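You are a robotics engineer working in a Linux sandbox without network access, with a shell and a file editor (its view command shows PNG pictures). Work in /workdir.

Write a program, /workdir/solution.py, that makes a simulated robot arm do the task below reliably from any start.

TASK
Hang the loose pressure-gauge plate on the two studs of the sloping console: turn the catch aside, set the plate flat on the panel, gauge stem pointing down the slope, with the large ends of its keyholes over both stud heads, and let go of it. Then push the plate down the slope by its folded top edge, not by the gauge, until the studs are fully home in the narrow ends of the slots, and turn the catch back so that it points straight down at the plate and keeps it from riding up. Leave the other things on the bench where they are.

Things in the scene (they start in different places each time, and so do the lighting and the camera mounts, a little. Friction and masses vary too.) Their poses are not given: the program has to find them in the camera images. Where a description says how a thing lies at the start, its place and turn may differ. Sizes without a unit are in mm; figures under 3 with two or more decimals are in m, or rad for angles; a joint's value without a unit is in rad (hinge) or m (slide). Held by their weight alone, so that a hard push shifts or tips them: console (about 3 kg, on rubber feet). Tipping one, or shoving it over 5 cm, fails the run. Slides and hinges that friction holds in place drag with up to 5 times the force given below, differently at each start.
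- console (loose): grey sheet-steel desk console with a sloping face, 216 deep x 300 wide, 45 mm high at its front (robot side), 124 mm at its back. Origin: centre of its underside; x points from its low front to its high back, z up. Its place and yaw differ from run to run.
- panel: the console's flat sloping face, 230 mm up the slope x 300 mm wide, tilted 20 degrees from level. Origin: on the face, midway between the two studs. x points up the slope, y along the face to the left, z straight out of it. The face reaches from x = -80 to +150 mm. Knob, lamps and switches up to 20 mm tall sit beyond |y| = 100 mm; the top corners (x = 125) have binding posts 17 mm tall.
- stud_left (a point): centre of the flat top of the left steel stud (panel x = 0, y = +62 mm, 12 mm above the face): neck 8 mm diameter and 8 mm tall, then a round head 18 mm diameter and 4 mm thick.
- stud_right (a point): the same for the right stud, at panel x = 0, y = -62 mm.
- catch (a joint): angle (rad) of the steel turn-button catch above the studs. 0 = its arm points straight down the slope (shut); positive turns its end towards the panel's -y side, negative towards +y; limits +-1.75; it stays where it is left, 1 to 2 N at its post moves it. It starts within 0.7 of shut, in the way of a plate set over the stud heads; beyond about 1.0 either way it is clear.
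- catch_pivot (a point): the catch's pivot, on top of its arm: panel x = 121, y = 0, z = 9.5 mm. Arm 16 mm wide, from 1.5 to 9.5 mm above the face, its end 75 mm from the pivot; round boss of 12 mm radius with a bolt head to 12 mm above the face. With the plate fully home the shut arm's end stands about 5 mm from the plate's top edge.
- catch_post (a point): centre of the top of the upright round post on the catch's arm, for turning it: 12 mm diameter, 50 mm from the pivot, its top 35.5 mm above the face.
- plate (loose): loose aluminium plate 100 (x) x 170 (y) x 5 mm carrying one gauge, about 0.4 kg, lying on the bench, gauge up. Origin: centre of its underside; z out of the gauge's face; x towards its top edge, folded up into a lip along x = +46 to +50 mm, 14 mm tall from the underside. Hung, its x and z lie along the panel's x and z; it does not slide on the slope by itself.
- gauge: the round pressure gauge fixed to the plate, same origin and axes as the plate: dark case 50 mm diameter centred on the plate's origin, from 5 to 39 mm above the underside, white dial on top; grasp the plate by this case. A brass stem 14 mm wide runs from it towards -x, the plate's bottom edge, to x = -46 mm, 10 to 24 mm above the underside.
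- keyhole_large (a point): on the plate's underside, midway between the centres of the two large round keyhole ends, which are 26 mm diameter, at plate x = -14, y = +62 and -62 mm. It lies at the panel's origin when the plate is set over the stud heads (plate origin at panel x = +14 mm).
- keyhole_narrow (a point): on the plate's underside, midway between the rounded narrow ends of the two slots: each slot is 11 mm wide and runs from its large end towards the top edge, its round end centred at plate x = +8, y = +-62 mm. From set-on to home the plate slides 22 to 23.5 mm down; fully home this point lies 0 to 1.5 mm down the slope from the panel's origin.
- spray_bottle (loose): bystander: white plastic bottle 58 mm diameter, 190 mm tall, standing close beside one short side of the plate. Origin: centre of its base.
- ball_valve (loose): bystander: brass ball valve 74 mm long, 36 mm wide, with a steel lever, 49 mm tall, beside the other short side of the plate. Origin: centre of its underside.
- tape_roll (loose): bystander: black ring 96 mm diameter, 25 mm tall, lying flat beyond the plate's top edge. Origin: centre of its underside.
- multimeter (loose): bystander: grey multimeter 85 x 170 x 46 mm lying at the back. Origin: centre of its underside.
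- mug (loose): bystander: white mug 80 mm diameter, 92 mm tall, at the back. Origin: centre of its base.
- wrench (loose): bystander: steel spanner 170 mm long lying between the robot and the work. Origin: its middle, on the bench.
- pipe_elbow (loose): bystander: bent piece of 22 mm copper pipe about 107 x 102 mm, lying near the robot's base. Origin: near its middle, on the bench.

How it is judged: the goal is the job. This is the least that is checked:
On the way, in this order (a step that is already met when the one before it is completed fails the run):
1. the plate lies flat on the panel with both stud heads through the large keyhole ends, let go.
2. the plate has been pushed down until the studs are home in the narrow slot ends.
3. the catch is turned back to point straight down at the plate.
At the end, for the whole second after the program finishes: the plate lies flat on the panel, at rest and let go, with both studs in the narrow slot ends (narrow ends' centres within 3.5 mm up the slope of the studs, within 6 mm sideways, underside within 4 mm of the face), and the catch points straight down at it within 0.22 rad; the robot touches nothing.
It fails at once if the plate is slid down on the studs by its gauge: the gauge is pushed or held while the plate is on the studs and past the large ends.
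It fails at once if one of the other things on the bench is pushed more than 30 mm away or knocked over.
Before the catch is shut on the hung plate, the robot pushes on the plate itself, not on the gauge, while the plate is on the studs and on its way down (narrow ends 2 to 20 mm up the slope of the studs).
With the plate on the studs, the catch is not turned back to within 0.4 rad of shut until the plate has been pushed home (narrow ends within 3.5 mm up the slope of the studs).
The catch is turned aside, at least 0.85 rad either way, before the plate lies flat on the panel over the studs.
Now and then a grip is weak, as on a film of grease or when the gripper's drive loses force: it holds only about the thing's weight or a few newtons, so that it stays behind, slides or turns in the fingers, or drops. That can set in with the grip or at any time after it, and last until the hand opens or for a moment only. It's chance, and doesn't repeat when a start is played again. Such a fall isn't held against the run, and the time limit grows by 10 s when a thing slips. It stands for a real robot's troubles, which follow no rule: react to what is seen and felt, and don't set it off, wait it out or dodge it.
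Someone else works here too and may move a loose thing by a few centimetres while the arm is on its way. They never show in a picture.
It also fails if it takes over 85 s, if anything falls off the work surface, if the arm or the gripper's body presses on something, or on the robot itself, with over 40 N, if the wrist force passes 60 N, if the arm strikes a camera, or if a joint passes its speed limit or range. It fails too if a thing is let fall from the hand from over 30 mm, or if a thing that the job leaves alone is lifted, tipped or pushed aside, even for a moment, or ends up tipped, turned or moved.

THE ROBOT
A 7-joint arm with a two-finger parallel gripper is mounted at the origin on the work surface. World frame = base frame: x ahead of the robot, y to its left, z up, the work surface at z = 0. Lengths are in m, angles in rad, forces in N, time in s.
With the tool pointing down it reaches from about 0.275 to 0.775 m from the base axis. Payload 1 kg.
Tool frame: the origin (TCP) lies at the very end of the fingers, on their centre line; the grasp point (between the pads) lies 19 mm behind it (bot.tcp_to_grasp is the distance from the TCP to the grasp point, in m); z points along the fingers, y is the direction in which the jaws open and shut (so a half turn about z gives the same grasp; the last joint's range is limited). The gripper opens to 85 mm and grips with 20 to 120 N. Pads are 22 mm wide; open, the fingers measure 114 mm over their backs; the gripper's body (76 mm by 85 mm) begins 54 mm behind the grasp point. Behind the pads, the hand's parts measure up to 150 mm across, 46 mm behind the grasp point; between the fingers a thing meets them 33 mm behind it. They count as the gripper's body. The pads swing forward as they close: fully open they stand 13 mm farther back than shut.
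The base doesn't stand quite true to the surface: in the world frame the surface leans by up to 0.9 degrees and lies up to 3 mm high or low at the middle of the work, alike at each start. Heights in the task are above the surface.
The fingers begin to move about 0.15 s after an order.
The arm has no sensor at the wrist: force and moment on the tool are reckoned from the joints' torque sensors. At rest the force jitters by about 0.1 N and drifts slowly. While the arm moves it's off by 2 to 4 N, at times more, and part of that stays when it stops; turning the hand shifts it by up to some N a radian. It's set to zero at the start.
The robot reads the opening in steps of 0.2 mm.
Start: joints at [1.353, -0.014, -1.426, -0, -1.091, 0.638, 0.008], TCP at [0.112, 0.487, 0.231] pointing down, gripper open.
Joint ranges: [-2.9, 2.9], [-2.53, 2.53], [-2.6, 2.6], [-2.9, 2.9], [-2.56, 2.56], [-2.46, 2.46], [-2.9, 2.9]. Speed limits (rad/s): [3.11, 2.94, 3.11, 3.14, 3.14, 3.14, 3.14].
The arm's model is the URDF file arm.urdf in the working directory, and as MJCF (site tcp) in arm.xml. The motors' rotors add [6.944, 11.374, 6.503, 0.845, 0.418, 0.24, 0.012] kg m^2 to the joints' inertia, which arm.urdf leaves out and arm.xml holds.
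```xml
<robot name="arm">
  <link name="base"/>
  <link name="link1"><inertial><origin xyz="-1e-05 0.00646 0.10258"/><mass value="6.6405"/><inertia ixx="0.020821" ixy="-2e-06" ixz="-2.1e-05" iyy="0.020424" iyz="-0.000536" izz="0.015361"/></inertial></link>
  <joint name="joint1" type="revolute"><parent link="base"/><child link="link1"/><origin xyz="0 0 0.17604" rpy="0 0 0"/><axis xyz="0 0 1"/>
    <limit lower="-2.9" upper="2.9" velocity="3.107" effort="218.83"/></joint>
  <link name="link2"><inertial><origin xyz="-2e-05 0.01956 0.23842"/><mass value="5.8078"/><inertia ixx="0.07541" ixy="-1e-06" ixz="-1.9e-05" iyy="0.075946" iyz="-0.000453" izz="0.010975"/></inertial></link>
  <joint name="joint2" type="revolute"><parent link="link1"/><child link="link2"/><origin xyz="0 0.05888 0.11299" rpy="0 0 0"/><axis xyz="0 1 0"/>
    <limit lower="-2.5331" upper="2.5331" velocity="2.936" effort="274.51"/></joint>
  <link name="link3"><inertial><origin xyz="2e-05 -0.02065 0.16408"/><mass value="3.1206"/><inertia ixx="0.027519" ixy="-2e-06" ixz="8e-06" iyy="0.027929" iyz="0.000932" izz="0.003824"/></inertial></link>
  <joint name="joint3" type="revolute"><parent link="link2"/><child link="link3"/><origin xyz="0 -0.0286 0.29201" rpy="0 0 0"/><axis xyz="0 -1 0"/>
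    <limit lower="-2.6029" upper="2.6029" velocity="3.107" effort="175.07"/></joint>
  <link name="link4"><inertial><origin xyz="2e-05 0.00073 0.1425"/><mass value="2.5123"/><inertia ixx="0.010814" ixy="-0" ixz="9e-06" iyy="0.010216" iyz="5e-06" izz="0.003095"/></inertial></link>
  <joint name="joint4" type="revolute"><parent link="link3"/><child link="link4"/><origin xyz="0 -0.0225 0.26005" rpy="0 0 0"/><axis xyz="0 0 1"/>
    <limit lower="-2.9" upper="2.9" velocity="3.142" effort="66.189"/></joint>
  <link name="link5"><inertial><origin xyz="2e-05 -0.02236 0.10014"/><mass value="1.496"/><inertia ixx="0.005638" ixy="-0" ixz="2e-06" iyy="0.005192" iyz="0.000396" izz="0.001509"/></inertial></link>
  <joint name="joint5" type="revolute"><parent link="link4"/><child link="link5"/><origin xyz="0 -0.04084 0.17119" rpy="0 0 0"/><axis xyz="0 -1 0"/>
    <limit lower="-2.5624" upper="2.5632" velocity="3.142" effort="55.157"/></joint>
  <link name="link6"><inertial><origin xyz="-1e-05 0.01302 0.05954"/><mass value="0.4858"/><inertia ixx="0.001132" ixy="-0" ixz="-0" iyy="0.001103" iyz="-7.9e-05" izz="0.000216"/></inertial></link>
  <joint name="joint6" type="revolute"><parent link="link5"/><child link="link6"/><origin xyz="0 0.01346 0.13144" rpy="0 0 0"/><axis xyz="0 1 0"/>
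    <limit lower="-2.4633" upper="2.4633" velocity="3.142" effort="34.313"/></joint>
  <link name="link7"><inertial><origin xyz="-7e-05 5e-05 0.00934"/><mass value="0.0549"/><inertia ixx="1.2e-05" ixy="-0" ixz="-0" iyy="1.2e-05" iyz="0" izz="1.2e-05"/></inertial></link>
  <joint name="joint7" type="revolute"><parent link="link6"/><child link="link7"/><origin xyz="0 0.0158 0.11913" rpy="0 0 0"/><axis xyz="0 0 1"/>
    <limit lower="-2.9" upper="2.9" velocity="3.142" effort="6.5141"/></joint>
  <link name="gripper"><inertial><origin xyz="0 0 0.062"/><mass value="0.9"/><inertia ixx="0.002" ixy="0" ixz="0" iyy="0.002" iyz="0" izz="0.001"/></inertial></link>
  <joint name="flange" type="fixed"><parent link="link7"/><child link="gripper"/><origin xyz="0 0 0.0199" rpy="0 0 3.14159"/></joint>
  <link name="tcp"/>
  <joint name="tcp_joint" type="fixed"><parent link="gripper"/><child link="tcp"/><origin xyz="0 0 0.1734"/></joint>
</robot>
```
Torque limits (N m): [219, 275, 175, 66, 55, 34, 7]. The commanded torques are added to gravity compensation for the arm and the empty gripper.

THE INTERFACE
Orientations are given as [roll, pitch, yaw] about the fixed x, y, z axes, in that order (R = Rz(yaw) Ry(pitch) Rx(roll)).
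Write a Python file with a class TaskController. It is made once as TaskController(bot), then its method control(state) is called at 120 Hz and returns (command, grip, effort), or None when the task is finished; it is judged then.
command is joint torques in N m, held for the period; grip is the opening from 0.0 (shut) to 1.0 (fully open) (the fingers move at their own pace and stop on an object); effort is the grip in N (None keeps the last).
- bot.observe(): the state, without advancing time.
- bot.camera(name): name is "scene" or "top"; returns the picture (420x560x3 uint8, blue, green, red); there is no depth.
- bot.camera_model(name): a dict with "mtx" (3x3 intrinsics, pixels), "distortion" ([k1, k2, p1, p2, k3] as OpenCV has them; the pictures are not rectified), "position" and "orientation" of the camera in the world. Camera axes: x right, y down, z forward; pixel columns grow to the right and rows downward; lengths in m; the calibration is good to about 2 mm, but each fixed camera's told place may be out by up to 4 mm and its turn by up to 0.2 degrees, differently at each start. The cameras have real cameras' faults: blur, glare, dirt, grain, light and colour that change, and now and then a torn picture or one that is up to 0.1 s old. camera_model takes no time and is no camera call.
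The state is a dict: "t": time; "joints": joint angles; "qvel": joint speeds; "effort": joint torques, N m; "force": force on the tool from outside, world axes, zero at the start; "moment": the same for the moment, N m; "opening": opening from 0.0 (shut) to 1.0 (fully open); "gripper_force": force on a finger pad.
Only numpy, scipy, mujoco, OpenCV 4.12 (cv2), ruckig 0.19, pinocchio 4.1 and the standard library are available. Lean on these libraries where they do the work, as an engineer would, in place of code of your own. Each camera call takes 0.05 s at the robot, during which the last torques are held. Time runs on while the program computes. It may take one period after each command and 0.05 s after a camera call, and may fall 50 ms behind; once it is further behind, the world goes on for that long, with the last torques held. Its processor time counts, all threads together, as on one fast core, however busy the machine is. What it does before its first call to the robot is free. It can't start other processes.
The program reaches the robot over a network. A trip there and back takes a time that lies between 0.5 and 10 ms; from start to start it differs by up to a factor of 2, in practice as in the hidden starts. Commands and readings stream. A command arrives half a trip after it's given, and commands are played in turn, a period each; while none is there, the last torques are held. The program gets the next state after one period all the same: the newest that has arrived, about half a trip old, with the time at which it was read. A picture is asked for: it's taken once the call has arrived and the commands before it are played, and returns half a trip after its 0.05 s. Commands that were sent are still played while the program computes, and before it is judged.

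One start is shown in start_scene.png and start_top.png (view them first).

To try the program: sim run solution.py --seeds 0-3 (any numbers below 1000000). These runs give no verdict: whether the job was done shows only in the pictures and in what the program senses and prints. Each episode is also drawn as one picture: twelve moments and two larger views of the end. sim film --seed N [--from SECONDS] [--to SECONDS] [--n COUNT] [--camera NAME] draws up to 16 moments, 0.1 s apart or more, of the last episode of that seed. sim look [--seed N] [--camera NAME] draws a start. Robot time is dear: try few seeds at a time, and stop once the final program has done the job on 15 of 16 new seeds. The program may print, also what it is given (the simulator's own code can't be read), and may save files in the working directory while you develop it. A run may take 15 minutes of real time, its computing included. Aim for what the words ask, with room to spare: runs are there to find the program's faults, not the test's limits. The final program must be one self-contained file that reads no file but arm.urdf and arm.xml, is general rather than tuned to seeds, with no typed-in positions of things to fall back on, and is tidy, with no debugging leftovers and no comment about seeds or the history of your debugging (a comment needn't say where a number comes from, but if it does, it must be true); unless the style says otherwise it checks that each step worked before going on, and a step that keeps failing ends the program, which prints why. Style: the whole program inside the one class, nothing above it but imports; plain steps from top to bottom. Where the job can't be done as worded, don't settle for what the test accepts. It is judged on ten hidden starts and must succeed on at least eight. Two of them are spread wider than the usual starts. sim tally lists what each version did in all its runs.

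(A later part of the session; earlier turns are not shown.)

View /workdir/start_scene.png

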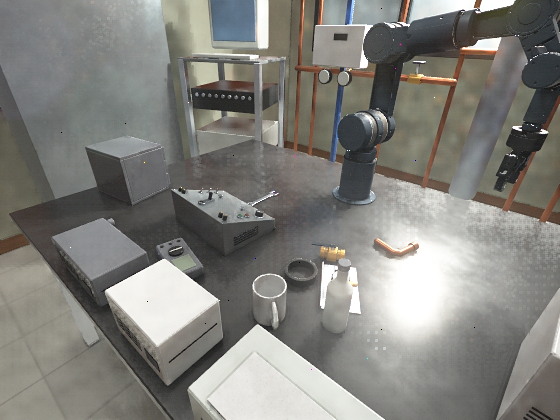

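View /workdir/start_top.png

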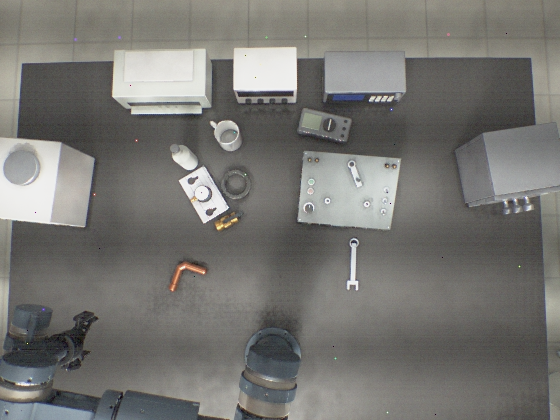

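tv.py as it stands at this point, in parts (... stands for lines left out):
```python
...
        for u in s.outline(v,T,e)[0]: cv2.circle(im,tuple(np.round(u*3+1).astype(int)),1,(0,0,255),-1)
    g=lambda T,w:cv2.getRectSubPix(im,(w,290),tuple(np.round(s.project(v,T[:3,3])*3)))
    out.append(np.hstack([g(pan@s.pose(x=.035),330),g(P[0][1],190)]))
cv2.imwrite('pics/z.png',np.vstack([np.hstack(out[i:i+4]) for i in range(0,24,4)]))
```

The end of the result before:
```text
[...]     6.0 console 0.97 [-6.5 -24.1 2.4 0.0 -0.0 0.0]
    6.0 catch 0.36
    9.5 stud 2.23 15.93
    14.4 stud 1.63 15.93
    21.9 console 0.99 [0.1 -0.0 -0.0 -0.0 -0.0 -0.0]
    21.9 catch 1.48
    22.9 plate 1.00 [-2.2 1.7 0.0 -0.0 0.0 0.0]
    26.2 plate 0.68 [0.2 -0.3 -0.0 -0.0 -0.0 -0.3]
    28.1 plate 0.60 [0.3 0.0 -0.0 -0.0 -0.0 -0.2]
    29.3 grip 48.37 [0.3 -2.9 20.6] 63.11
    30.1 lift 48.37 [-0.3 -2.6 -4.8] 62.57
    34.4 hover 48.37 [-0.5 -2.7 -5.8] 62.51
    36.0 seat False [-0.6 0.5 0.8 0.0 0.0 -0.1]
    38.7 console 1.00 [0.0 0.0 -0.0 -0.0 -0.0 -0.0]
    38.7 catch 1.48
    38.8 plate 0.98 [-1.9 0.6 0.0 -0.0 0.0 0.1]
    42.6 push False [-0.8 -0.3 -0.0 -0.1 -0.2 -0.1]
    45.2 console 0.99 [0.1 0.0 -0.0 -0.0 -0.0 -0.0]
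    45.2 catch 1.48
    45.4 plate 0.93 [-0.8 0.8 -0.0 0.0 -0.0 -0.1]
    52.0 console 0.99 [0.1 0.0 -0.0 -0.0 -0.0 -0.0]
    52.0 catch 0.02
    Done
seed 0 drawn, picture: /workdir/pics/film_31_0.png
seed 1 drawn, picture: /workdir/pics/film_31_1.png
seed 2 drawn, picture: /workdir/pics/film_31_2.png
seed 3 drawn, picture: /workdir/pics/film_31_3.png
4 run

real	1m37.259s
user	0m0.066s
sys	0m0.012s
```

```bash
cd /workdir; cat > sv.py <<'E'
import pickle,sys,cv2,numpy as np
rows=[]
for a in sys.argv[1:]:
    s,idx=a.split(':');V=pickle.load(open(f'data/r{s}.pkl','rb'))['views']
    for c,(x,y) in(('top',(120,90)),('scene',(110,110))):
        if c not in V[0]: continue
        r=[]
        for i in idx.split(','):
            v=V[int(i)];im=np.clip(v[c]['grey'],0,255).astype('u1')[y:y+220,x:x+330];im=cv2.resize(im,None,fx=1.5,fy=1.5,interpolation=2);cv2.putText(im,'%s %.1f'%(s,v['t']),(5,25),0,.8,255,2);r.append(im)
        rows.append(np.hstack(r))
cv2.imwrite('pics/z.png',np.vstack(rows))
E
python3 sv.py 1:1,4,5,7 3:1,4,5,7 1:6,8,9,10; python3 fr.py data/r1.pkl data/r3.pkl
```

View /workdir/pics/z.png

View /workdir/pics/film_31_1.png

```text
1 2006 [7.815 4.408 0.12 ] 0.69 [7.727 4.37  0.124 0.009] 0.69
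2 2896 [16.581 11.909 -0.374] 1.51 [15.681 11.931  0.009  0.027] 1.44
3 2303 [10.115  5.579  0.219] 1.55 [ 9.497  5.612 -0.015  0.02 ] 1.54
4 1101 [3.009 1.689 0.003] 0.21 [ 2.838  1.706 -0.001  0.052] 0.2
5 2050 [ 2.453 -0.45   0.105] 0.58 [ 1.18  -0.29  -0.798  0.427] 0.49
6 3067 [1.309 0.482 0.027] 0.57 [0.432 0.443 0.473 0.612] 0.41
7 2113 [ 0.344  0.22  -0.001] 0.01 [ 0.341  0.219 -0.002  0.01 ] 0.01
1 1907 [7.86  4.407 0.145] 0.76 [7.776 4.36  0.146 0.009] 0.76
2 2860 [16.77  11.624 -0.492] 1.54 [15.765 11.673 -0.077  0.028] 1.45
3 2265 [10.363  4.864  0.399] 1.06 [10.454  4.863  0.434 -0.003] 1.06
4 1098 [3.005 1.722 0.008] 0.21 [ 2.741  1.679 -0.027  0.082] 0.2
5 1984 [ 2.445 -0.42   0.065] 0.58 [ 1.313 -0.266 -0.569  0.437] 0.44
6 2961 [ 1.176  0.762 -0.041] 0.36 [0.483 0.403 0.123 0.576] 0.25
7 2157 [ 0.343  0.222 -0.001] 0.01 [0.329 0.218 0.002 0.041] 0.01
```

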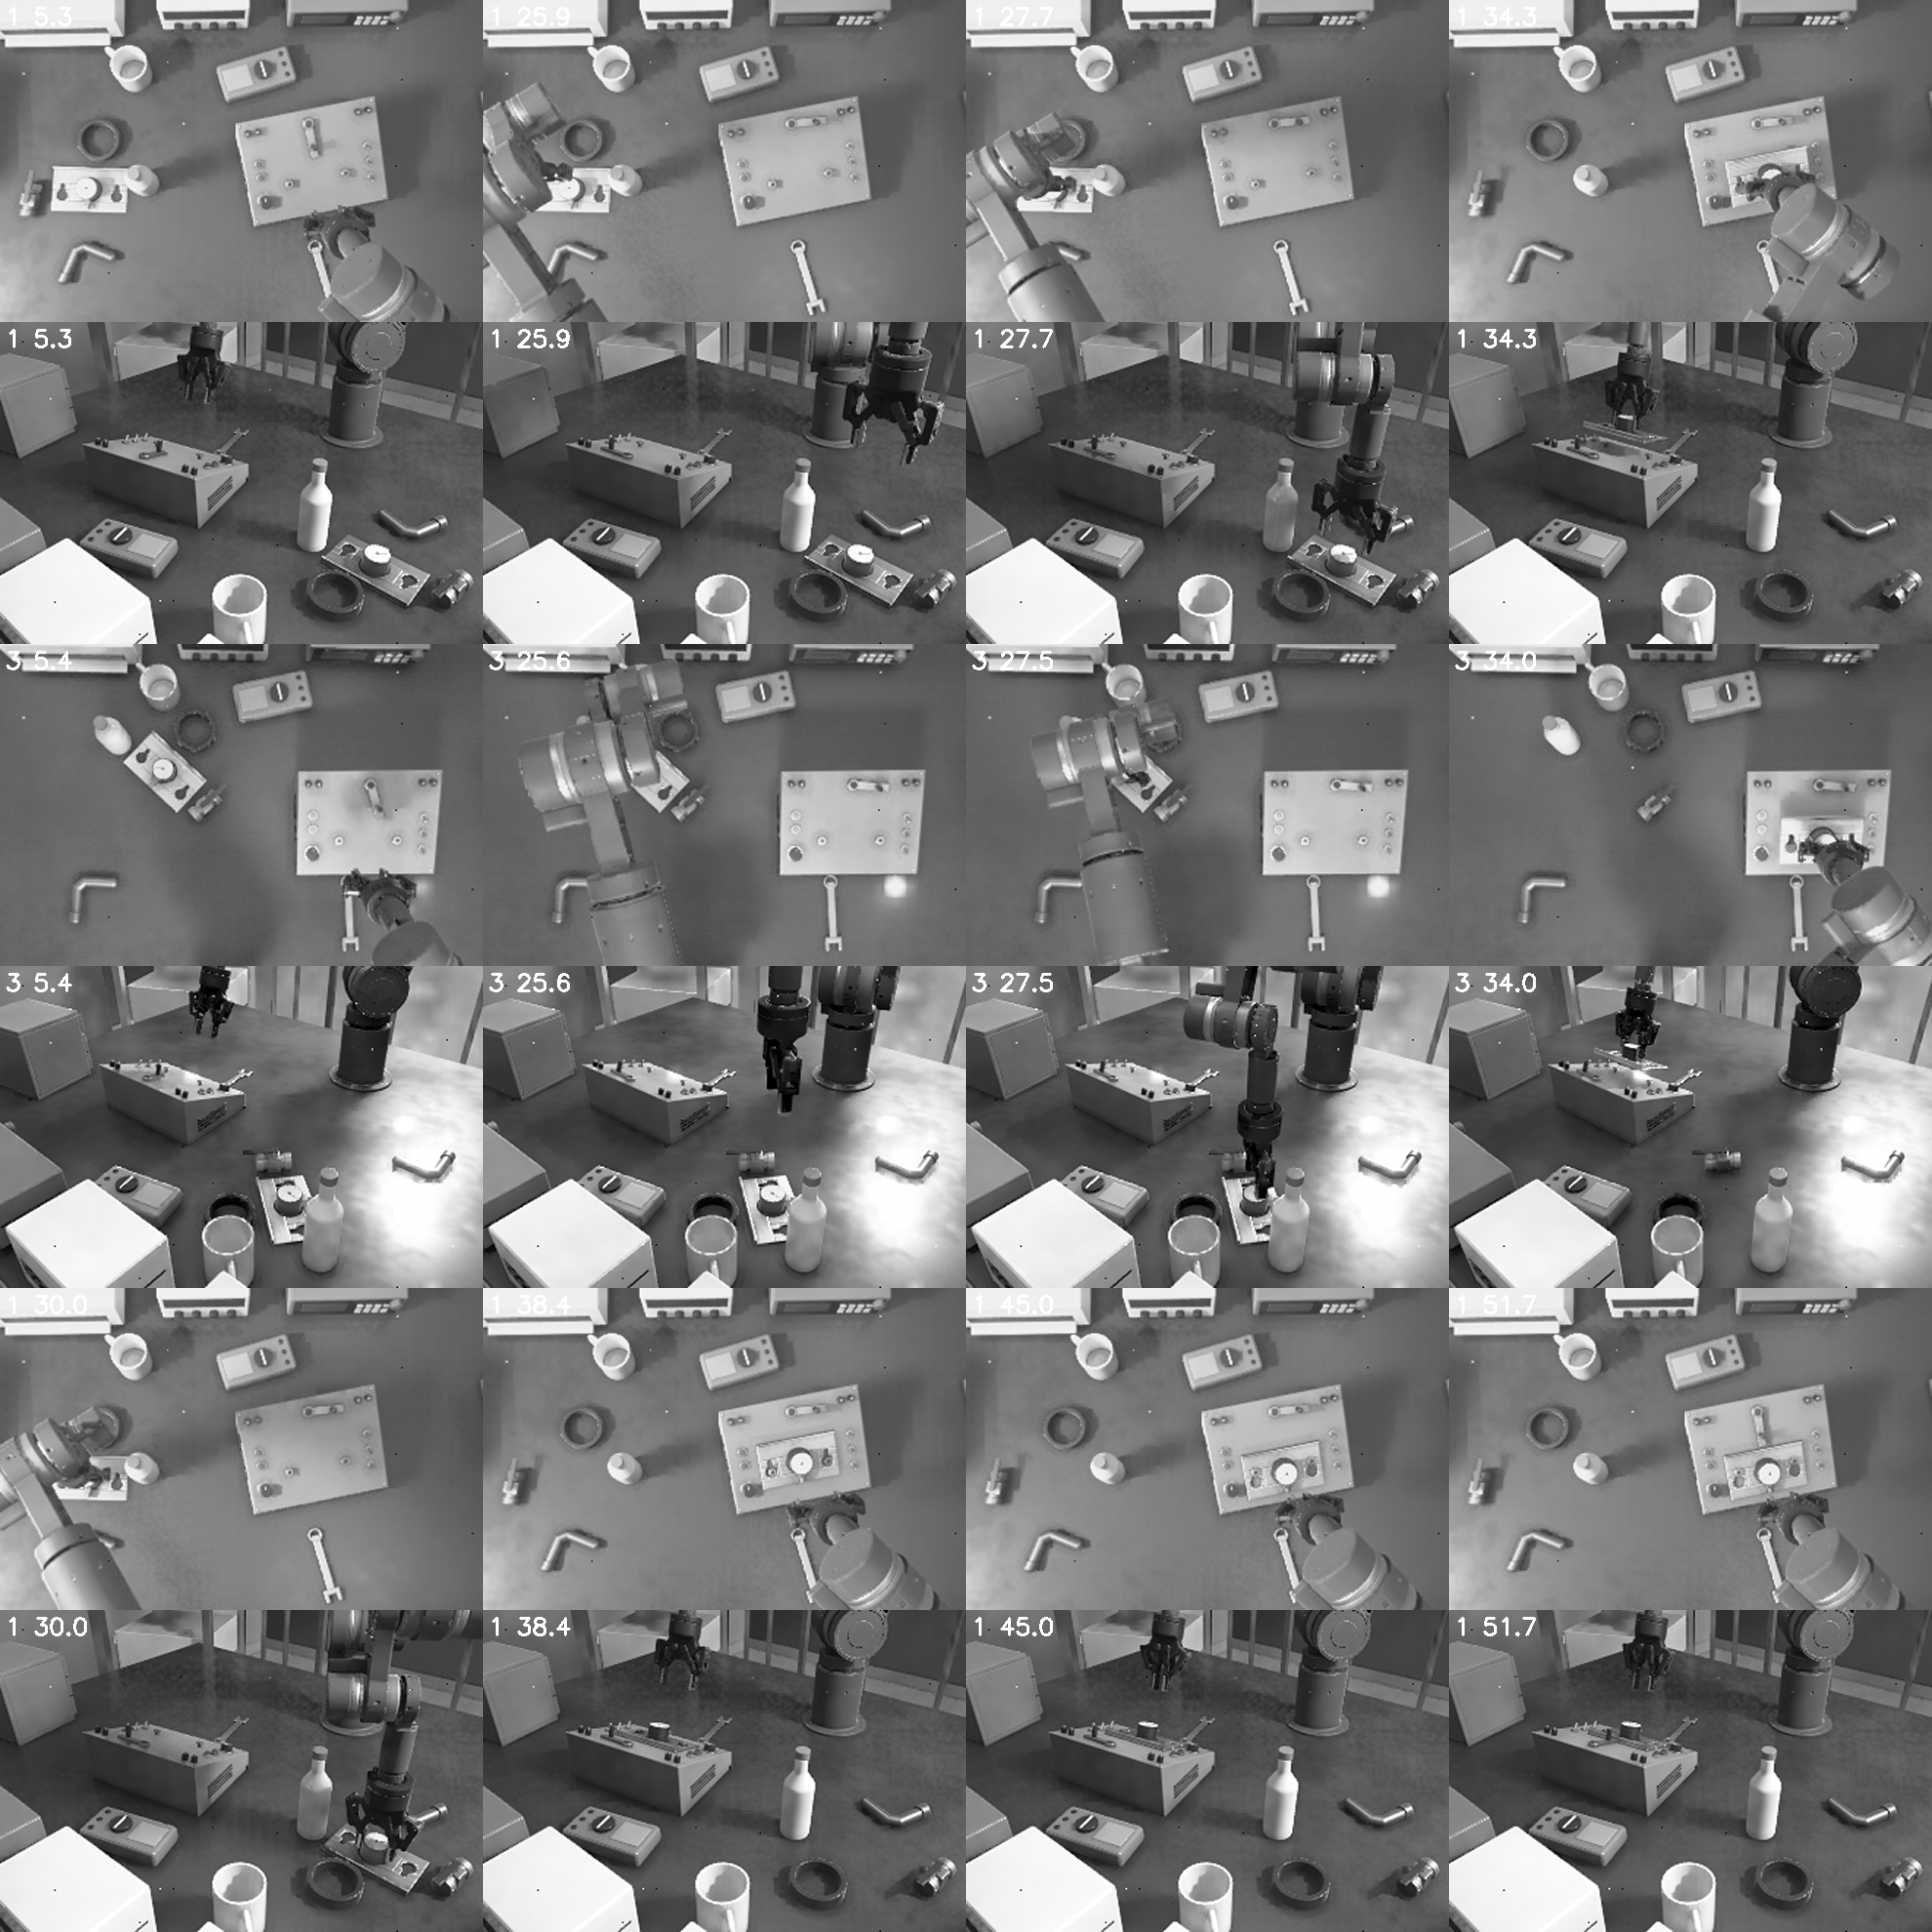

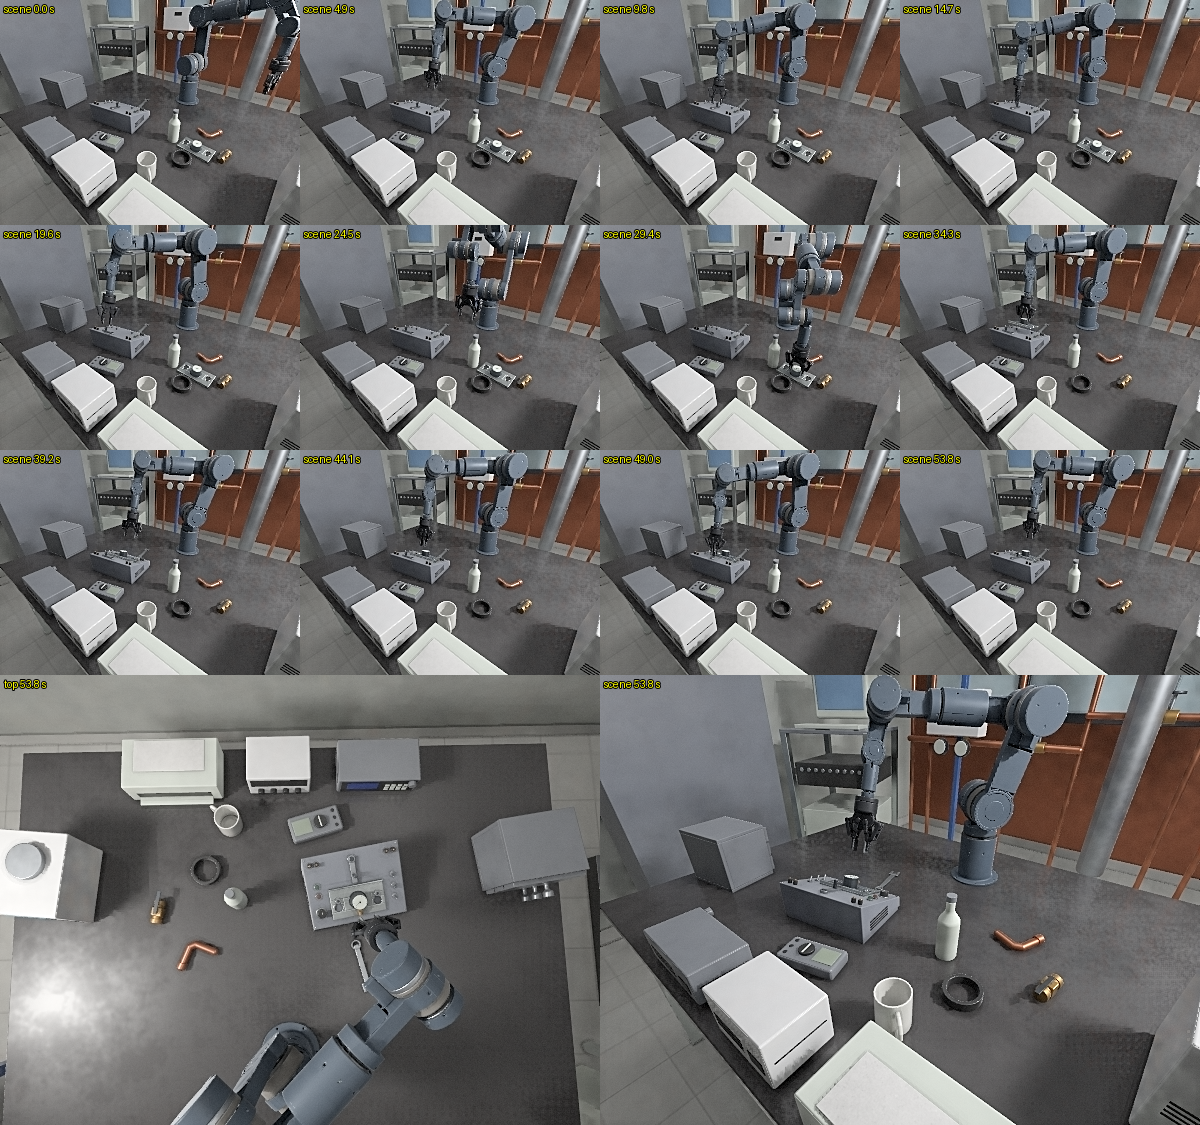

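```bash
cd /workdir; cat > ed.py <<'E'
import re
s=open('solution.py').read()
def between(a,b,new):
    global s
    i=s.index(a);j=s.index(b,i);s=s[:i]+new+s[j:]
def rep(a,b):
    global s
    assert s.count(a)==1,(s.count(a),a);s=s.replace(a,b)
def save(): open('solution.py','w').write(s)
E
python3 - <<'E'
from ed import *
between("    def job(self):","    # ------------------------------------------------------------------- seeing",'''    def job(self):
        yield from self.attempt(self.survey)
        yield from self.attempt(self.feel_stud)
        yield from self.attempt(self.open_catch)
        yield from self.attempt(self.hang_plate)
        yield from self.attempt(self.push_plate_home)
        yield from self.attempt(self.shut_catch)
        print("Done: the plate is home on the studs and the catch is shut.")

    def attempt(self, step):
        """Repeats a step while it returns a fault, and gives up if that goes on."""
        for _ in range(self.TRIES):
            fault = yield from step()
            if not fault:
                return
            print(f"{self.state['t']:.1f} s, {step.__name__}: {fault}")
        raise RuntimeError(f"{step.__name__} keeps failing: {fault}")

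    def survey(self):
        view = yield from self.look()
        seen, self.panel = yield from self.locate(
            view, self.face_edges, self.bench, *self.WORK_AREA, np.arange(-1.2, 1.2, 0.06),
            self.foot_to_panel)
        if seen < 0.6:
            return "the console is not in sight"

    def feel_stud(self):
        """Pinches a stud from two sides, which fixes the panel and the camera's offset."""
        self.gap = 0.044
        yield from self.inspect_console()
        for yaw in (np.pi / 4, -np.pi / 4):
            stud = self.panel @ self.pose(y=-self.STUD_Y, rz=yaw)
            if yaw > 0:
                yield from self.move(stud @ self.pose(z=0.04))
                if (yield from self.console_moved((yield from self.look()))):
                    return "the console has been moved"
            yield from self.move(stud @ self.pose(z=0.024))
            if not (yield from self.creep(stud @ self.pose(z=0.003))):
                return "the fingers met something beside the stud"
            yield from self.close_gently(0.008, 20.0)
            width, across = self.opening(), stud[:3, 1]
            miss = across @ (self.hand - stud)[:3, 3]
            self.note('stud',miss*1e3,width*1e3)
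            yield from self.set_jaws(0.044)
            yield from self.move(self.target() @ self.pose(z=0.021))
            if not 0.013 < width < 0.021:
                return "the stud was not between the fingers"
            level = np.cross(stud[:3, 0], self.bench[:3, 2])
            shift = level * miss / (level @ across)
            self.panel = self.pose(*shift) @ self.panel
            self.camera_shift += shift

    def open_catch(self):
        yield from self.turn_catch(np.copysign(self.CATCH_ASIDE, self.catch))
        if abs(self.catch) < self.CATCH_CLEAR:
            return f"the catch is still in the way, at {self.catch:.2f} rad"

    def hang_plate(self):
        fault = yield from self.pick_plate()
        if not fault:
            fault = yield from self.carry_plate()
        if not fault:
            fault = yield from self.lower_plate()
        self.load = 0.0
        yield from self.set_jaws(self.GAUGE_GAP)
        yield from self.move(self.target() @ self.pose(z=0.045))
        view = yield from self.inspect_console()
        yield from self.find_plate(view)
        if not self.plate_on_studs():
            return fault or "the plate does not lie flat over the studs"

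    def pick_plate(self):
        self.gap = self.GAUGE_GAP
        for _ in range(self.TRIES):
            yield from self.find_plate((yield from self.look()))
            if self.plate is None:
                return "the plate is not in sight"
            lookout = self.target()
            yield from self.travel(self.plate @ self.pose(z=0.05))
            if not (yield from self.plate_moved((yield from self.look()))):
                break
            yield from self.travel(lookout)
        if not (yield from self.creep(self.plate @ self.pose(z=self.GRASP_Z))):
            return "the fingers met something beside the gauge"
        yield from self.close_gently(0.040, 50.0)
        self.gap = 0.0
        self.note('grip',self.opening()*1e3,self.state['force'],self.state['gripper_force'],np.linalg.inv(self.plate)@self.hand)
        if not self.gauge_in_hand():
            return "the gauge was not between the fingers"
        self.load = self.PLATE_WEIGHT

    def carry_plate(self):
        yield from self.travel(self.panel @ self.pose(x=self.SET_ON_X, z=0.055))
        self.note('hover',self.opening()*1e3,self.state['force'],self.state['gripper_force'])
        if not self.gauge_in_hand():
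            return "the plate slipped out of the fingers"

    def lower_plate(self):
        view = yield from self.look()
        yield from self.console_moved(view)
        held = self.hand @ self.pose(z=-self.GRASP_Z)
        seen, plate = self.refine(view, self.plate_edges, held)
        self.note('inhand',seen,np.linalg.inv(held)@plate)
        seat = self.panel @ self.pose(x=self.SET_ON_X, z=self.GRASP_Z)
        if (yield from self.creep(seat @ self.pose(z=0.018))):
            yield from self.move(seat @ self.pose(z=-0.005), 0.018, limit=7.0)
        self.note('seat',np.linalg.inv(seat)@self.hand)
        if not self.gauge_in_hand():
            return "the plate slipped out of the fingers"

    def push_plate_home(self):
        """Pushes the folded edge with the sides of both fingertips until the studs stop it."""
        self.gap = 0.020
        behind = self.panel @ self.pose(x=0.087, z=0.004)
        home = self.panel @ self.pose(x=self.HOME_X + self.LIP_X + self.PAD_HALF_WIDTH, z=0.004)
        yield from self.move(behind @ self.pose(z=0.05))
        if (yield from self.creep(behind)):
            yield from self.move(home @ self.pose(x=-0.005), 0.016, limit=10.0)
        short = (np.linalg.inv(home) @ self.hand)[0, 3]
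        self.note('push',np.linalg.inv(home)@self.hand)
        yield from self.move(self.target() @ self.pose(x=0.005))
        yield from self.move(self.target() @ self.pose(z=0.05))
        view = yield from self.inspect_console()
        yield from self.find_plate(view)
        if short > 0.002:
            return f"the push stopped {short * 1000:.0f} mm short"

    def shut_catch(self):
        yield from self.turn_catch(0.0)
        if abs(self.catch) > 0.13:
            return f"the catch stands at {self.catch:.2f} rad"

    def turn_catch(self, goal):
        """Leads the post round its arc between loose jaws, then looks at the result."""
        def post(angle, z=0.02):
            return self.panel @ self.pose(self.PIVOT_X - self.POST_RADIUS * np.cos(angle),
                                          -self.POST_RADIUS * np.sin(angle), z, rz=0.7 * angle)

        start = self.catch
        sweep = goal - start + np.copysign(self.CATCH_PLAY, goal - start)
        self.gap = 0.040
        height = (np.linalg.inv(self.panel) @ self.target())[2, 3]
        yield from self.move(self.target() @ self.pose(z=max(0.045 - height, 0)))
        yield from self.move(post(start, 0.045))
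        if (yield from self.creep(post(start))):
            yield from self.set_jaws(0.014)
            yield from self.follow(lambda u: post(start + u * sweep), 0.2 * abs(sweep), 0.22, 20.0)
            yield from self.set_jaws(0.036)
        yield from self.move(self.target() @ self.pose(z=0.035))
        yield from self.inspect_console()

    # ----------------------------------------------------------------- checking

    def inspect_console(self):
        """Draws the hand back from the panel and reads the console's pose and the catch's angle."""
        yield from self.travel(self.panel @ self.pose(x=-0.04, z=0.12))
        view = yield from self.look()
        yield from self.console_moved(view)
        self.catch = self.see_catch(view)
        self.note('catch',self.catch)
        return view

    def console_moved(self, view):
        """Looks for the console near its last pose, and takes on the new pose if it differs."""
        near = np.arange(-0.08, 0.081, 0.008)
        seen, panel = yield from self.locate(
            view, self.face_edges, self.panel @ np.linalg.inv(self.foot_to_panel), near, near,
            np.arange(-0.4, 0.41, 0.05), self.foot_to_panel)
        moved = seen > 0.6 and self.distance(panel, self.panel) > 0.002
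        if moved or seen<.8: self.note('console',seen,np.linalg.inv(self.panel)@panel)
        if moved:
            self.panel = panel
        return moved

    def plate_moved(self, view):
        """Whether what the arm leaves visible of the plate fits better somewhere else."""
        near = np.arange(-0.064, 0.065, 0.008)
        seen_here, here = self.refine(view, self.plate_edges, self.plate)
        seen, plate = yield from self.locate(view, self.plate_edges, self.plate, near, near,
                                             np.arange(-0.5, 0.51, 0.1))
        self.note('moved?',seen_here,np.linalg.inv(self.plate)@here,seen,np.linalg.inv(self.plate)@plate)
        if seen < seen_here + 0.1:
            seen, plate = seen_here, here
        return seen > 0.45 and self.distance(plate, self.plate) > 0.008

    def find_plate(self, view):
        yaws = np.arange(-np.pi, np.pi, 0.1)
        a = yield from self.locate(view, self.plate_edges, self.bench, *self.WORK_AREA, yaws)
        near = np.arange(-0.15, 0.15, 0.008)
        b = yield from self.locate(view, self.plate_edges, self.panel, near, near, yaws)
        self.note('plate',a[0],a[1],b[0],np.linalg.inv(self.panel)@b[1])
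        seen, self.plate = max(a, b, key=lambda fit: fit[0])

    def plate_on_studs(self):
        plate = np.linalg.inv(self.panel) @ self.plate
        return np.linalg.norm(plate[:3, 3]) < 0.02

    def gauge_in_hand(self):
        return 0.046 < self.opening() < 0.054

''')
rep('''    CATCH_ASIDE = 1.5
    SET_ON_X = 0.0145
''','''    CATCH_ASIDE = 1.5
    CATCH_CLEAR = 1.25
    CATCH_PLAY = 0.03
    SET_ON_X = 0.015
''')
rep('''    GRASP_Z = 0.007
''','''    GRASP_Z = 0.007
    GAUGE_GAP = 0.072
    PLATE_WEIGHT = 3.9
''')
rep('''    TRAVEL_Z = 0.235
''','''    TRAVEL_Z = 0.23
    JOINT_SPEED = 2.0
    WORK_AREA = np.arange(0.2, 0.8, 0.009), np.arange(-0.55, 0.55, 0.009)
''')
rep('{"top": np.zeros(3), "scene": np.zeros(3)}','np.zeros(3)')
rep('self.camera_shift[name]','self.camera_shift * (name == "top")')
rep('self.effort, self.payload','self.effort, self.load');rep('self.payload *','self.load *')
between('''        return {"grey"''','''    def project''','''        view = {"grey": cv2.remap(grey, *maps, cv2.INTER_CUBIC), "clear": np.ones_like(grey),
                "projection": matrix @ np.c_[turn, -turn @ eye]}
        for centre, radius in self.arm_spheres():
            u, v, depth = self.transform(view["projection"], centre)
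            cv2.circle(view["clear"], (round(u / depth), round(v / depth)),
                       round(matrix[0, 0] * radius / depth), 0.0, cv2.FILLED)
        return view

    def arm_spheres(self):
        """Spheres that together cover the arm and the hand."""
        hand = self.kinematics(self.q)[0]
        joints = self.data.xpos[2:8].copy()
        limbs = list(zip(joints, joints[1:], (0.075, 0.07, 0.06, 0.06, 0.045)))
        limbs.append((joints[-1], self.transform(hand, (0, 0, 0.11)), 0.045))
        for side in (-1, 1):
            y = side * (self.opening() / 2 + 0.008)
            tip, pad, knuckle = self.transform(hand, [(0, y, 0.01), (0, y, 0.04), (0, side * 0.05, 0.085)])
            limbs += [(tip, pad, 0.016), (pad, knuckle, 0.024)]
        return [(centre, radius) for a, b, radius in limbs for centre in np.linspace(a, b, 8)]

''')
rep("field = self.gradients(view, 1.3, 2.0)",'field = self.gradients(view, 1.3, 2.0) * view["clear"][..., None]')
rep("            weights = contrast = np.clip(peak[:, 0] / 12, 0, 1)",'''            clear = self.sample(view["clear"], pixels[None])[0]
            weights = contrast = clear * np.clip(peak[:, 0] / 12, 0, 1)''')
rep("return np.mean(contrast * (abs(misses) < 0.8)), frame @ mount","return contrast @ (abs(misses) < 0.8) / max(clear.sum(), 0.4 * len(edges)), frame @ mount")
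rep("rcond=None","rcond=1e-4")
between("    def travel(self","    def target(self",'''    def close_gently(self, gap, effort):
        """Shuts the jaws slowly while the arm gives way, so that the hand centres on the thing."""
        yield from self.wait(0.15)
        start, rest, offset = self.target(), self.state["force"], np.zeros(3)
        self.effort = effort
        for _ in range(round(((self.gap - gap) / 0.028 + 0.6) / self.DT)):
            self.gap = max(self.gap - 0.028 * self.DT, gap)
            push = (self.state["force"] - rest) @ start[:3, :3]
            push -= np.clip(push, -self.DEAD_BAND, self.DEAD_BAND)
            offset += np.clip(0.0015 * push, -0.02, 0.02) * self.DT
            self.q = self.solve(start @ self.pose(*offset), self.q)
            yield

    def travel(self, goal):
        """Moves to a pose, over the top of everything on the bench unless it stays over the panel."""
        ends = self.target(), goal
        route = [goal]
        if any(abs((np.linalg.inv(self.panel) @ end)[:2, 3]).max() > 0.14 for end in ends):
            up = self.bench[:3, 2]
            route = [self.pose(*up * max(self.TRAVEL_Z - end[2, 3], 0)) @ end for end in ends] + route
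        for waypoint in route:
            if not (yield from self.move(waypoint)):
                return False
        return True

    def creep(self, goal):
        """Moves slowly where something may be in the way; backs off and returns False if it is."""
        if (yield from self.move(goal, 0.035, limit=9.0)):
            return True
        yield from self.move(self.target() @ self.pose(z=0.003), limit=np.inf)
        return False

    def move(self, goal, speed=0.5, limit=25.0):
        """Moves to a pose evenly in cylinder coordinates, which keeps the hand off the base."""
        start, end = self.to_cylinder(self.target()), self.to_cylinder(goal)
        return (yield from self.follow(lambda u: self.from_cylinder(start + u * (end - start)),
                                       self.distance(self.target(), goal), speed, limit))

    def follow(self, path, length, speed, limit):
        """Follows path(0..1); returns False if it meets a force over the limit or loses its load."""
        if length < 1e-5:
            return True
        preview = [self.q]
        for u in np.linspace(0.05, 1, 20):
            preview.append(self.solve(path(u), preview[-1]))
        if ((np.abs(preview) > self.model.jnt_range[:, 1] - 0.03).any()
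                or self.distance(self.kinematics(preview[-1])[0], path(1)) > 0.002):
            raise RuntimeError("the next move is out of the arm's reach")
        turn_rate = 20 * np.abs(np.diff(preview, axis=0)).max() / length
        request, timing = ruckig.InputParameter(1), ruckig.Trajectory(1)
        request.target_position = [length]
        request.max_velocity = [min(speed, self.JOINT_SPEED / turn_rate)]
        request.max_acceleration, request.max_jerk = [1.3], [12.0]
        ruckig.Ruckig(1).calculate(request, timing)
        rest = self.state["force"]
        for t in np.arange(self.DT, timing.duration + self.DT, self.DT):
            self.q = self.solve(path(timing.at_time(t)[0][0] / length), self.q)
            yield
            force = self.state["force"]
            if np.linalg.norm(force - rest) > limit and force @ (force - rest) > 0:
                return False
        return True

''')
rep('''    POSTURE =''','''    DEAD_BAND = np.array([3.0, 0.7, 4.0])
    POSTURE =''')
rep('''    @staticmethod
    def transform(''','''    def to_cylinder(self, frame):
        """Bearing, radius and height of a pose, and its roll, pitch and yaw against that bearing."""
        bearing = np.arctan2(frame[1, 3], frame[0, 3])
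        local = self.pose(rz=-bearing) @ frame
        return np.r_[bearing, local[[0, 2], 3], Rotation.from_matrix(local[:3, :3]).as_euler("XYZ")]

    def from_cylinder(self, coordinates):
        bearing, radius, height, *angles = coordinates
        turn = Rotation.from_euler("XYZ", angles).as_rotvec()
        return self.pose(rz=bearing) @ self.pose(radius, 0, height, *turn)

    @staticmethod
    def transform(''')
save()
E
sed -i 's/s\.payload/s.load/g' devtail.py; time BOTH=1 ./run.sh 4-11
```

```text
seed 4: ran (57.48 s, 0.17 s of it while the program computed)
  peaks : {'wrist_N': 9.44, 'joint_speed': 0.61}
  printed:
    4.4 catch 0.24
    9.4 stud -0.80 15.93
    14.3 stud 3.90 15.93
    22.2 catch 1.52
    24.2 plate 0.99 [503.1 -348.5 7.0 -0.7 -0.4 -62.3] 0.44 [100.2 63.0 0.0 -0.0 -0.0 -179.9]
    27.9 moved? 0.94 [-0.2 -0.2 -0.0 0.0 -0.0 0.3] 0.94 [-0.2 -0.2 -0.0 0.0 -0.0 0.3]
    31.1 grip 48.57 [4.5 6.6 3.0] 50.95 [0.0 0.0 7.3 0.0 -0.0 0.2]
    34.1 hover 48.57 [2.7 5.2 -4.0] 52.21
    35.1 inhand 0.61 [4.2 0.0 -0.0 -0.0 -0.0 0.3]
    37.1 seat [-0.0 0.1 0.8 0.0 0.0 0.2]
    39.7 catch 1.52
    40.9 plate 0.66 [611.1 86.1 1.4 -0.7 -0.1 -9.5] 0.88 [16.2 0.2 0.0 -0.0 0.0 0.0]
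    45.7 push [-1.0 0.4 0.1 0.1 -0.5 0.2]
    48.2 catch 1.52
    49.3 plate 0.69 [583.7 90.3 1.3 -0.1 1.1 171.1] 0.90 [-8.9 0.4 -0.0 0.0 0.0 0.1]
    56.0 catch -0.02
    Done: the plate is home on the studs and the catch is shut.
seed 5: ran (75.27 s, 0.28 s of it while the program computed)
  peaks : {'wrist_N': 10.89, 'joint_speed': 0.62}
  printed:
    5.0 catch -0.22
    10.0 stud -3.37 15.93
    14.8 stud 0.29 15.93
    22.6 catch -1.58
    24.6 plate 1.00 [503.1 273.5 -1.0 -0.7 -0.4 -54.4] 0.50 [100.4 -63.2 0.0 -0.0 -0.0 179.9]
    28.7 moved? 0.83 [0.2 0.1 0.0 -0.0 -0.0 -0.4] 0.83 [0.2 0.2 0.0 -0.0 -0.0 -0.4]
    31.9 grip 49.57 [3.4 -4.5 0.6] 7.25 [-0.0 -0.6 7.1 -0.1 0.0 0.1]
    35.2 hover 0.00 [2.8 -2.6 0.0] 0.00
    38.0 catch -1.58
    39.2 plate 1.00 [503.1 273.5 -1.0 -0.7 -0.4 -54.4] 0.49 [100.3 -63.2 -0.0 -0.0 -0.0 179.9]
    39.2 s, hang_plate: the plate slipped out of the fingers
    41.1 plate 1.00 [503.1 273.5 -1.0 -0.7 -0.4 -54.4] 0.50 [100.3 -63.2 0.0 -0.0 -0.0 179.9]
    45.2 moved? 0.85 [0.1 0.2 0.0 -0.0 -0.0 -0.3] 0.85 [0.1 0.2 0.0 -0.0 -0.0 -0.3]
    48.5 grip 48.57 [4.0 -4.1 1.9] 51.75 [-0.0 -0.6 7.1 -0.1 0.0 0.1]
    51.8 hover 48.57 [3.1 -2.1 -1.8] 52.14
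    52.8 inhand 0.98 [-1.2 -0.5 -0.0 0.0 0.0 0.1]
    54.8 seat [0.1 0.0 0.5 0.0 -0.0 -0.1]
    57.4 catch -1.58
    58.5 plate 0.63 [480.8 -356.3 7.1 -0.7 -0.0 -5.5] 1.00 [12.9 -0.7 0.0 0.0 -0.0 -0.5]
    63.3 push [-0.9 -0.3 0.1 -0.1 -0.3 -0.0]
    65.8 catch -1.58
    66.9 plate 0.63 [458.6 -354.4 7.1 -0.7 -0.0 -5.2] 0.93 [-8.7 -0.6 0.0 0.0 -0.0 -0.2]
    73.7 catch 0.04
    Done: the plate is home on the studs and the catch is shut.
seed 6: ran (56.77 s, 0.24 s of it while the program computed)
  peaks : {'wrist_N': 10.53, 'joint_speed': 0.61}
  printed:
    4.1 catch -0.40
    9.1 stud 0.97 15.93
    14.0 stud 4.37 15.93
    21.5 catch -1.50
    23.4 plate 1.00 [491.3 -230.8 5.5 -0.7 -0.1 -13.3] 0.50 [100.5 63.9 -0.0 -0.0 0.0 -180.0]
    27.2 moved? 0.63 [-2.9 1.5 0.0 -0.0 -0.0 -0.3] 0.64 [-2.9 1.5 0.0 -0.0 -0.0 -0.2]
    30.5 grip 48.57 [2.0 -5.0 -4.2] 52.20 [-0.0 -1.0 7.4 -0.0 -0.0 0.3]
    33.5 hover 48.57 [2.7 -4.2 -0.9] 52.32
    34.5 inhand 0.94 [-0.0 0.6 0.0 0.0 0.0 -0.7]
    36.5 seat [0.1 -0.1 0.7 -0.0 -0.0 0.1]
    39.1 catch -1.50
    40.3 plate 0.72 [542.7 248.2 -0.7 -0.7 -0.0 -2.7] 0.97 [13.9 1.0 -0.0 0.0 0.0 -0.1]
    45.0 push [-0.6 0.2 0.1 0.1 -0.3 -0.0]
    47.5 catch -1.50
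    48.6 plate 0.62 [519.5 247.8 -0.7 -0.0 1.1 177.4] 0.92 [-8.8 0.5 -0.0 0.0 0.0 -0.2]
    55.2 catch -0.02
    Done: the plate is home on the studs and the catch is shut.
seed 7: ran (57.4 s, 0.27 s of it while the program computed)
  peaks : {'wrist_N': 7.97, 'joint_speed': 0.62}
  printed:
    4.8 catch -0.70
    9.8 stud -0.14 15.93
    14.7 stud 2.12 15.93
    21.9 catch -1.52
    23.9 plate 1.00 [570.6 270.1 -1.0 -0.7 0.2 33.9] 0.44 [67.2 101.1 0.0 -0.0 0.0 -89.7]
    27.8 moved? 1.00 [-1.3 0.3 0.0 -0.0 0.0 0.6] 1.00 [-1.3 0.3 0.0 -0.0 0.0 0.6]
    31.0 grip 48.57 [1.6 -3.3 3.6] 50.86 [-0.2 0.0 7.2 -0.0 0.0 -0.2]
    34.1 hover 48.57 [-1.2 -2.1 -2.2] 52.30
    35.2 inhand 0.93 [1.1 -0.2 0.0 0.0 0.0 0.5]
    37.0 seat [0.3 -0.1 3.5 -0.0 -0.0 -0.1]
    39.6 catch -1.52
    40.7 plate 0.67 [509.1 -238.2 5.6 -0.7 -0.0 -6.0] 0.98 [13.4 -0.5 0.0 0.0 0.0 0.3]
    45.5 push [-0.6 -0.4 0.1 -0.1 -0.4 -0.2]
    48.0 catch -1.52
    49.1 plate 0.74 [485.1 -234.2 5.5 -0.7 -0.0 -6.6] 0.97 [-9.2 -0.2 0.0 -0.0 -0.0 -0.1]
    55.8 catch 0.02
    Done: the plate is home on the studs and the catch is shut.
seed 8: ran (61.0 s, 0.23 s of it while the program computed)
  peaks : {'wrist_N': 10.32, 'joint_speed': 0.61}; upsets: ['console was moved 16 mm at 4.6 s']
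  printed:
    4.2 catch 0.30
    6.2 console 0.83 [10.3 12.1 -3.8 0.0 0.0 0.0]
    6.2 s, feel_stud: the console has been moved
    8.1 catch 0.30
    13.1 stud 1.60 15.93
    18.0 stud 0.92 15.93
    25.8 catch 1.52
    27.8 plate 0.97 [457.7 -300.6 6.4 -0.7 -0.2 -24.3] 0.41 [64.1 -99.5 0.0 0.0 0.0 89.6]
    31.6 moved? 0.92 [-1.1 -0.4 0.0 -0.0 0.0 -0.5] 0.92 [-1.1 -0.4 0.0 -0.0 -0.0 -0.5]
    34.9 grip 48.57 [-0.2 6.3 2.9] 51.38 [0.0 0.1 7.3 0.0 -0.0 -0.0]
    38.0 hover 48.37 [-2.2 5.5 -5.9] 53.23
    39.0 inhand 0.63 [0.9 -0.1 0.0 -0.0 -0.0 0.2]
    40.5 seat [-0.2 -0.0 8.0 -0.0 0.0 0.1]
    43.1 catch 1.52
    44.3 plate 0.75 [576.8 195.8 -0.0 -0.7 0.0 6.6] 0.99 [11.6 0.2 0.0 -0.0 0.0 0.1]
    49.2 push [-1.1 0.3 0.1 0.1 -0.6 0.2]
    51.7 catch 1.52
    52.8 plate 0.81 [553.2 193.1 0.0 -0.1 -1.1 -173.1] 0.97 [-10.1 0.2 -0.0 -0.0 0.0 -0.1]
    59.5 catch -0.02
    Done: the plate is home on the studs and the catch is shut.
seed 9: ran (62.08 s, 0.19 s of it while the program computed)
  peaks : {'wrist_N': 10.91, 'joint_speed': 0.61}; upsets: ['console was moved 22 mm at 5.2 s']
  printed:
    4.9 catch 0.66
    6.8 console 0.99 [-19.0 -8.8 6.9 0.0 0.0 0.0]
    6.8 s, feel_stud: the console has been moved
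    8.8 catch 0.66
    13.8 stud 1.29 15.93
    18.7 stud -4.24 15.93
    26.3 catch 1.52
    28.3 plate 1.00 [462.7 273.4 -1.0 -0.6 0.5 80.3] 0.48 [100.7 -62.9 -0.0 0.0 -0.0 -179.7]
    32.3 moved? 0.93 [0.3 -0.4 0.0 0.0 -0.0 -0.4] 0.93 [0.3 -0.4 0.0 0.0 -0.0 -0.4]
    35.6 grip 48.57 [-0.3 -1.2 -4.1] 52.00 [-0.2 0.2 7.1 0.0 0.0 0.0]
    38.8 hover 48.57 [-2.4 -2.8 -4.0] 52.20
    39.9 inhand 0.93 [2.9 -0.3 0.0 0.0 -0.0 0.1]
    41.8 seat [-0.3 0.5 0.4 0.0 0.0 -0.1]
    44.5 catch 1.52
    45.6 plate 0.54 [768.2 12.2 2.3 -0.1 1.1 172.9] 0.89 [16.4 0.4 0.0 -0.0 -0.0 -0.3]
    50.3 push [-1.0 -0.3 0.1 -0.1 -0.2 -0.0]
    52.8 catch 1.52
    54.0 plate 0.54 [768.3 14.9 2.3 -0.1 1.1 173.4] 0.88 [-8.9 0.4 0.0 -0.0 -0.0 0.2]
    60.6 catch -0.02
    Done: the plate is home on the studs and the catch is shut.
seed 10: ran (56.96 s, 0.15 s of it while the program computed)
  peaks : {'wrist_N': 11.6, 'joint_speed': 0.61}
  printed:
    4.1 catch -0.36
    9.1 stud 1.03 15.93
    14.0 stud 0.50 15.93
    21.5 catch -1.52
    23.5 plate 0.98 [514.6 -311.8 6.5 -0.7 0.3 47.6] 0.45 [101.6 -66.1 -0.0 0.0 -0.0 -179.8]
    27.5 moved? 0.79 [-0.1 0.0 0.0 -0.0 -0.0 -0.3] 0.80 [-0.1 0.0 -0.0 -0.0 -0.0 -0.3]
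    30.7 grip 48.57 [-1.6 1.0 -3.1] 52.14 [-0.1 -0.8 7.8 0.0 0.0 -0.1]
    33.9 hover 48.57 [1.8 0.0 -2.7] 52.09
    34.9 inhand 0.87 [-0.3 -0.3 -0.0 -0.0 0.0 -0.4]
    36.8 seat [-0.3 -0.1 2.8 -0.0 0.0 0.2]
    39.4 catch -1.52
    40.5 plate 0.66 [512.8 212.9 -0.2 -0.7 -0.1 -8.3] 1.00 [12.7 0.1 -0.0 -0.0 0.0 0.4]
    45.2 push [-1.0 0.4 0.1 0.1 -0.3 0.2]
    47.7 catch -1.52
    48.9 plate 0.61 [490.6 216.5 -0.3 -0.7 -0.1 -8.2] 0.91 [-9.5 0.6 0.0 -0.0 -0.0 0.1]
    55.5 catch 0.02
    Done: the plate is home on the studs and the catch is shut.
seed 11: ran (56.92 s, 0.21 s of it while the program computed)
  peaks : {'wrist_N': 9.85, 'joint_speed': 0.61}
  printed:
    4.3 catch 0.52
    9.3 stud -3.71 15.93
    14.2 stud 4.18 15.93
    22.0 catch 1.56
    23.9 plate 1.00 [523.3 -262.2 5.9 -0.6 -0.5 -75.7] 0.47 [63.0 94.5 0.0 -0.0 0.0 -90.1]
    27.4 moved? 0.51 [-3.0 3.0 0.0 -0.0 -0.0 0.4] 0.44 [43.4 69.4 -0.0 0.0 -0.0 -8.7]
    30.7 grip 48.57 [-0.2 3.1 -2.0] 52.10 [-0.6 -1.0 7.1 -0.1 0.1 0.1]
    33.5 hover 48.57 [-1.0 0.1 -3.1] 52.15
    34.5 inhand 0.72 [0.4 0.5 0.0 -0.0 -0.0 0.4]
    36.5 seat [0.1 -0.0 0.1 -0.0 -0.0 0.1]
    39.1 catch 1.56
    40.2 plate 0.61 [552.4 58.0 1.8 -0.7 -0.0 -0.0] 0.84 [15.3 -0.2 0.0 -0.0 -0.0 0.1]
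    45.1 push [-0.6 0.2 0.1 0.0 -0.6 -0.0]
    47.5 catch 1.56
    48.7 plate 0.60 [528.3 54.7 1.8 -0.7 -0.0 -1.2] 0.78 [-8.4 -0.7 -0.0 -0.0 0.0 -0.2]
    55.4 catch 0.00
    Done: the plate is home on the studs and the catch is shut.
seed 4 drawn, picture: /workdir/pics/film_39_4.png
seed 5 drawn, picture: /workdir/pics/film_39_5.png
seed 6 drawn, picture: /workdir/pics/film_39_6.png
seed 7 drawn, picture: /workdir/pics/film_39_7.png
seed 8 drawn, picture: /workdir/pics/film_39_8.png
seed 9 drawn, picture: /workdir/pics/film_39_9.png
seed 10 drawn, picture: /workdir/pics/film_39_10.png
seed 11 drawn, picture: /workdir/pics/film_39_11.png
8 run

real	4m8.377s
user	0m0.068s
sys	0m0.010s
```

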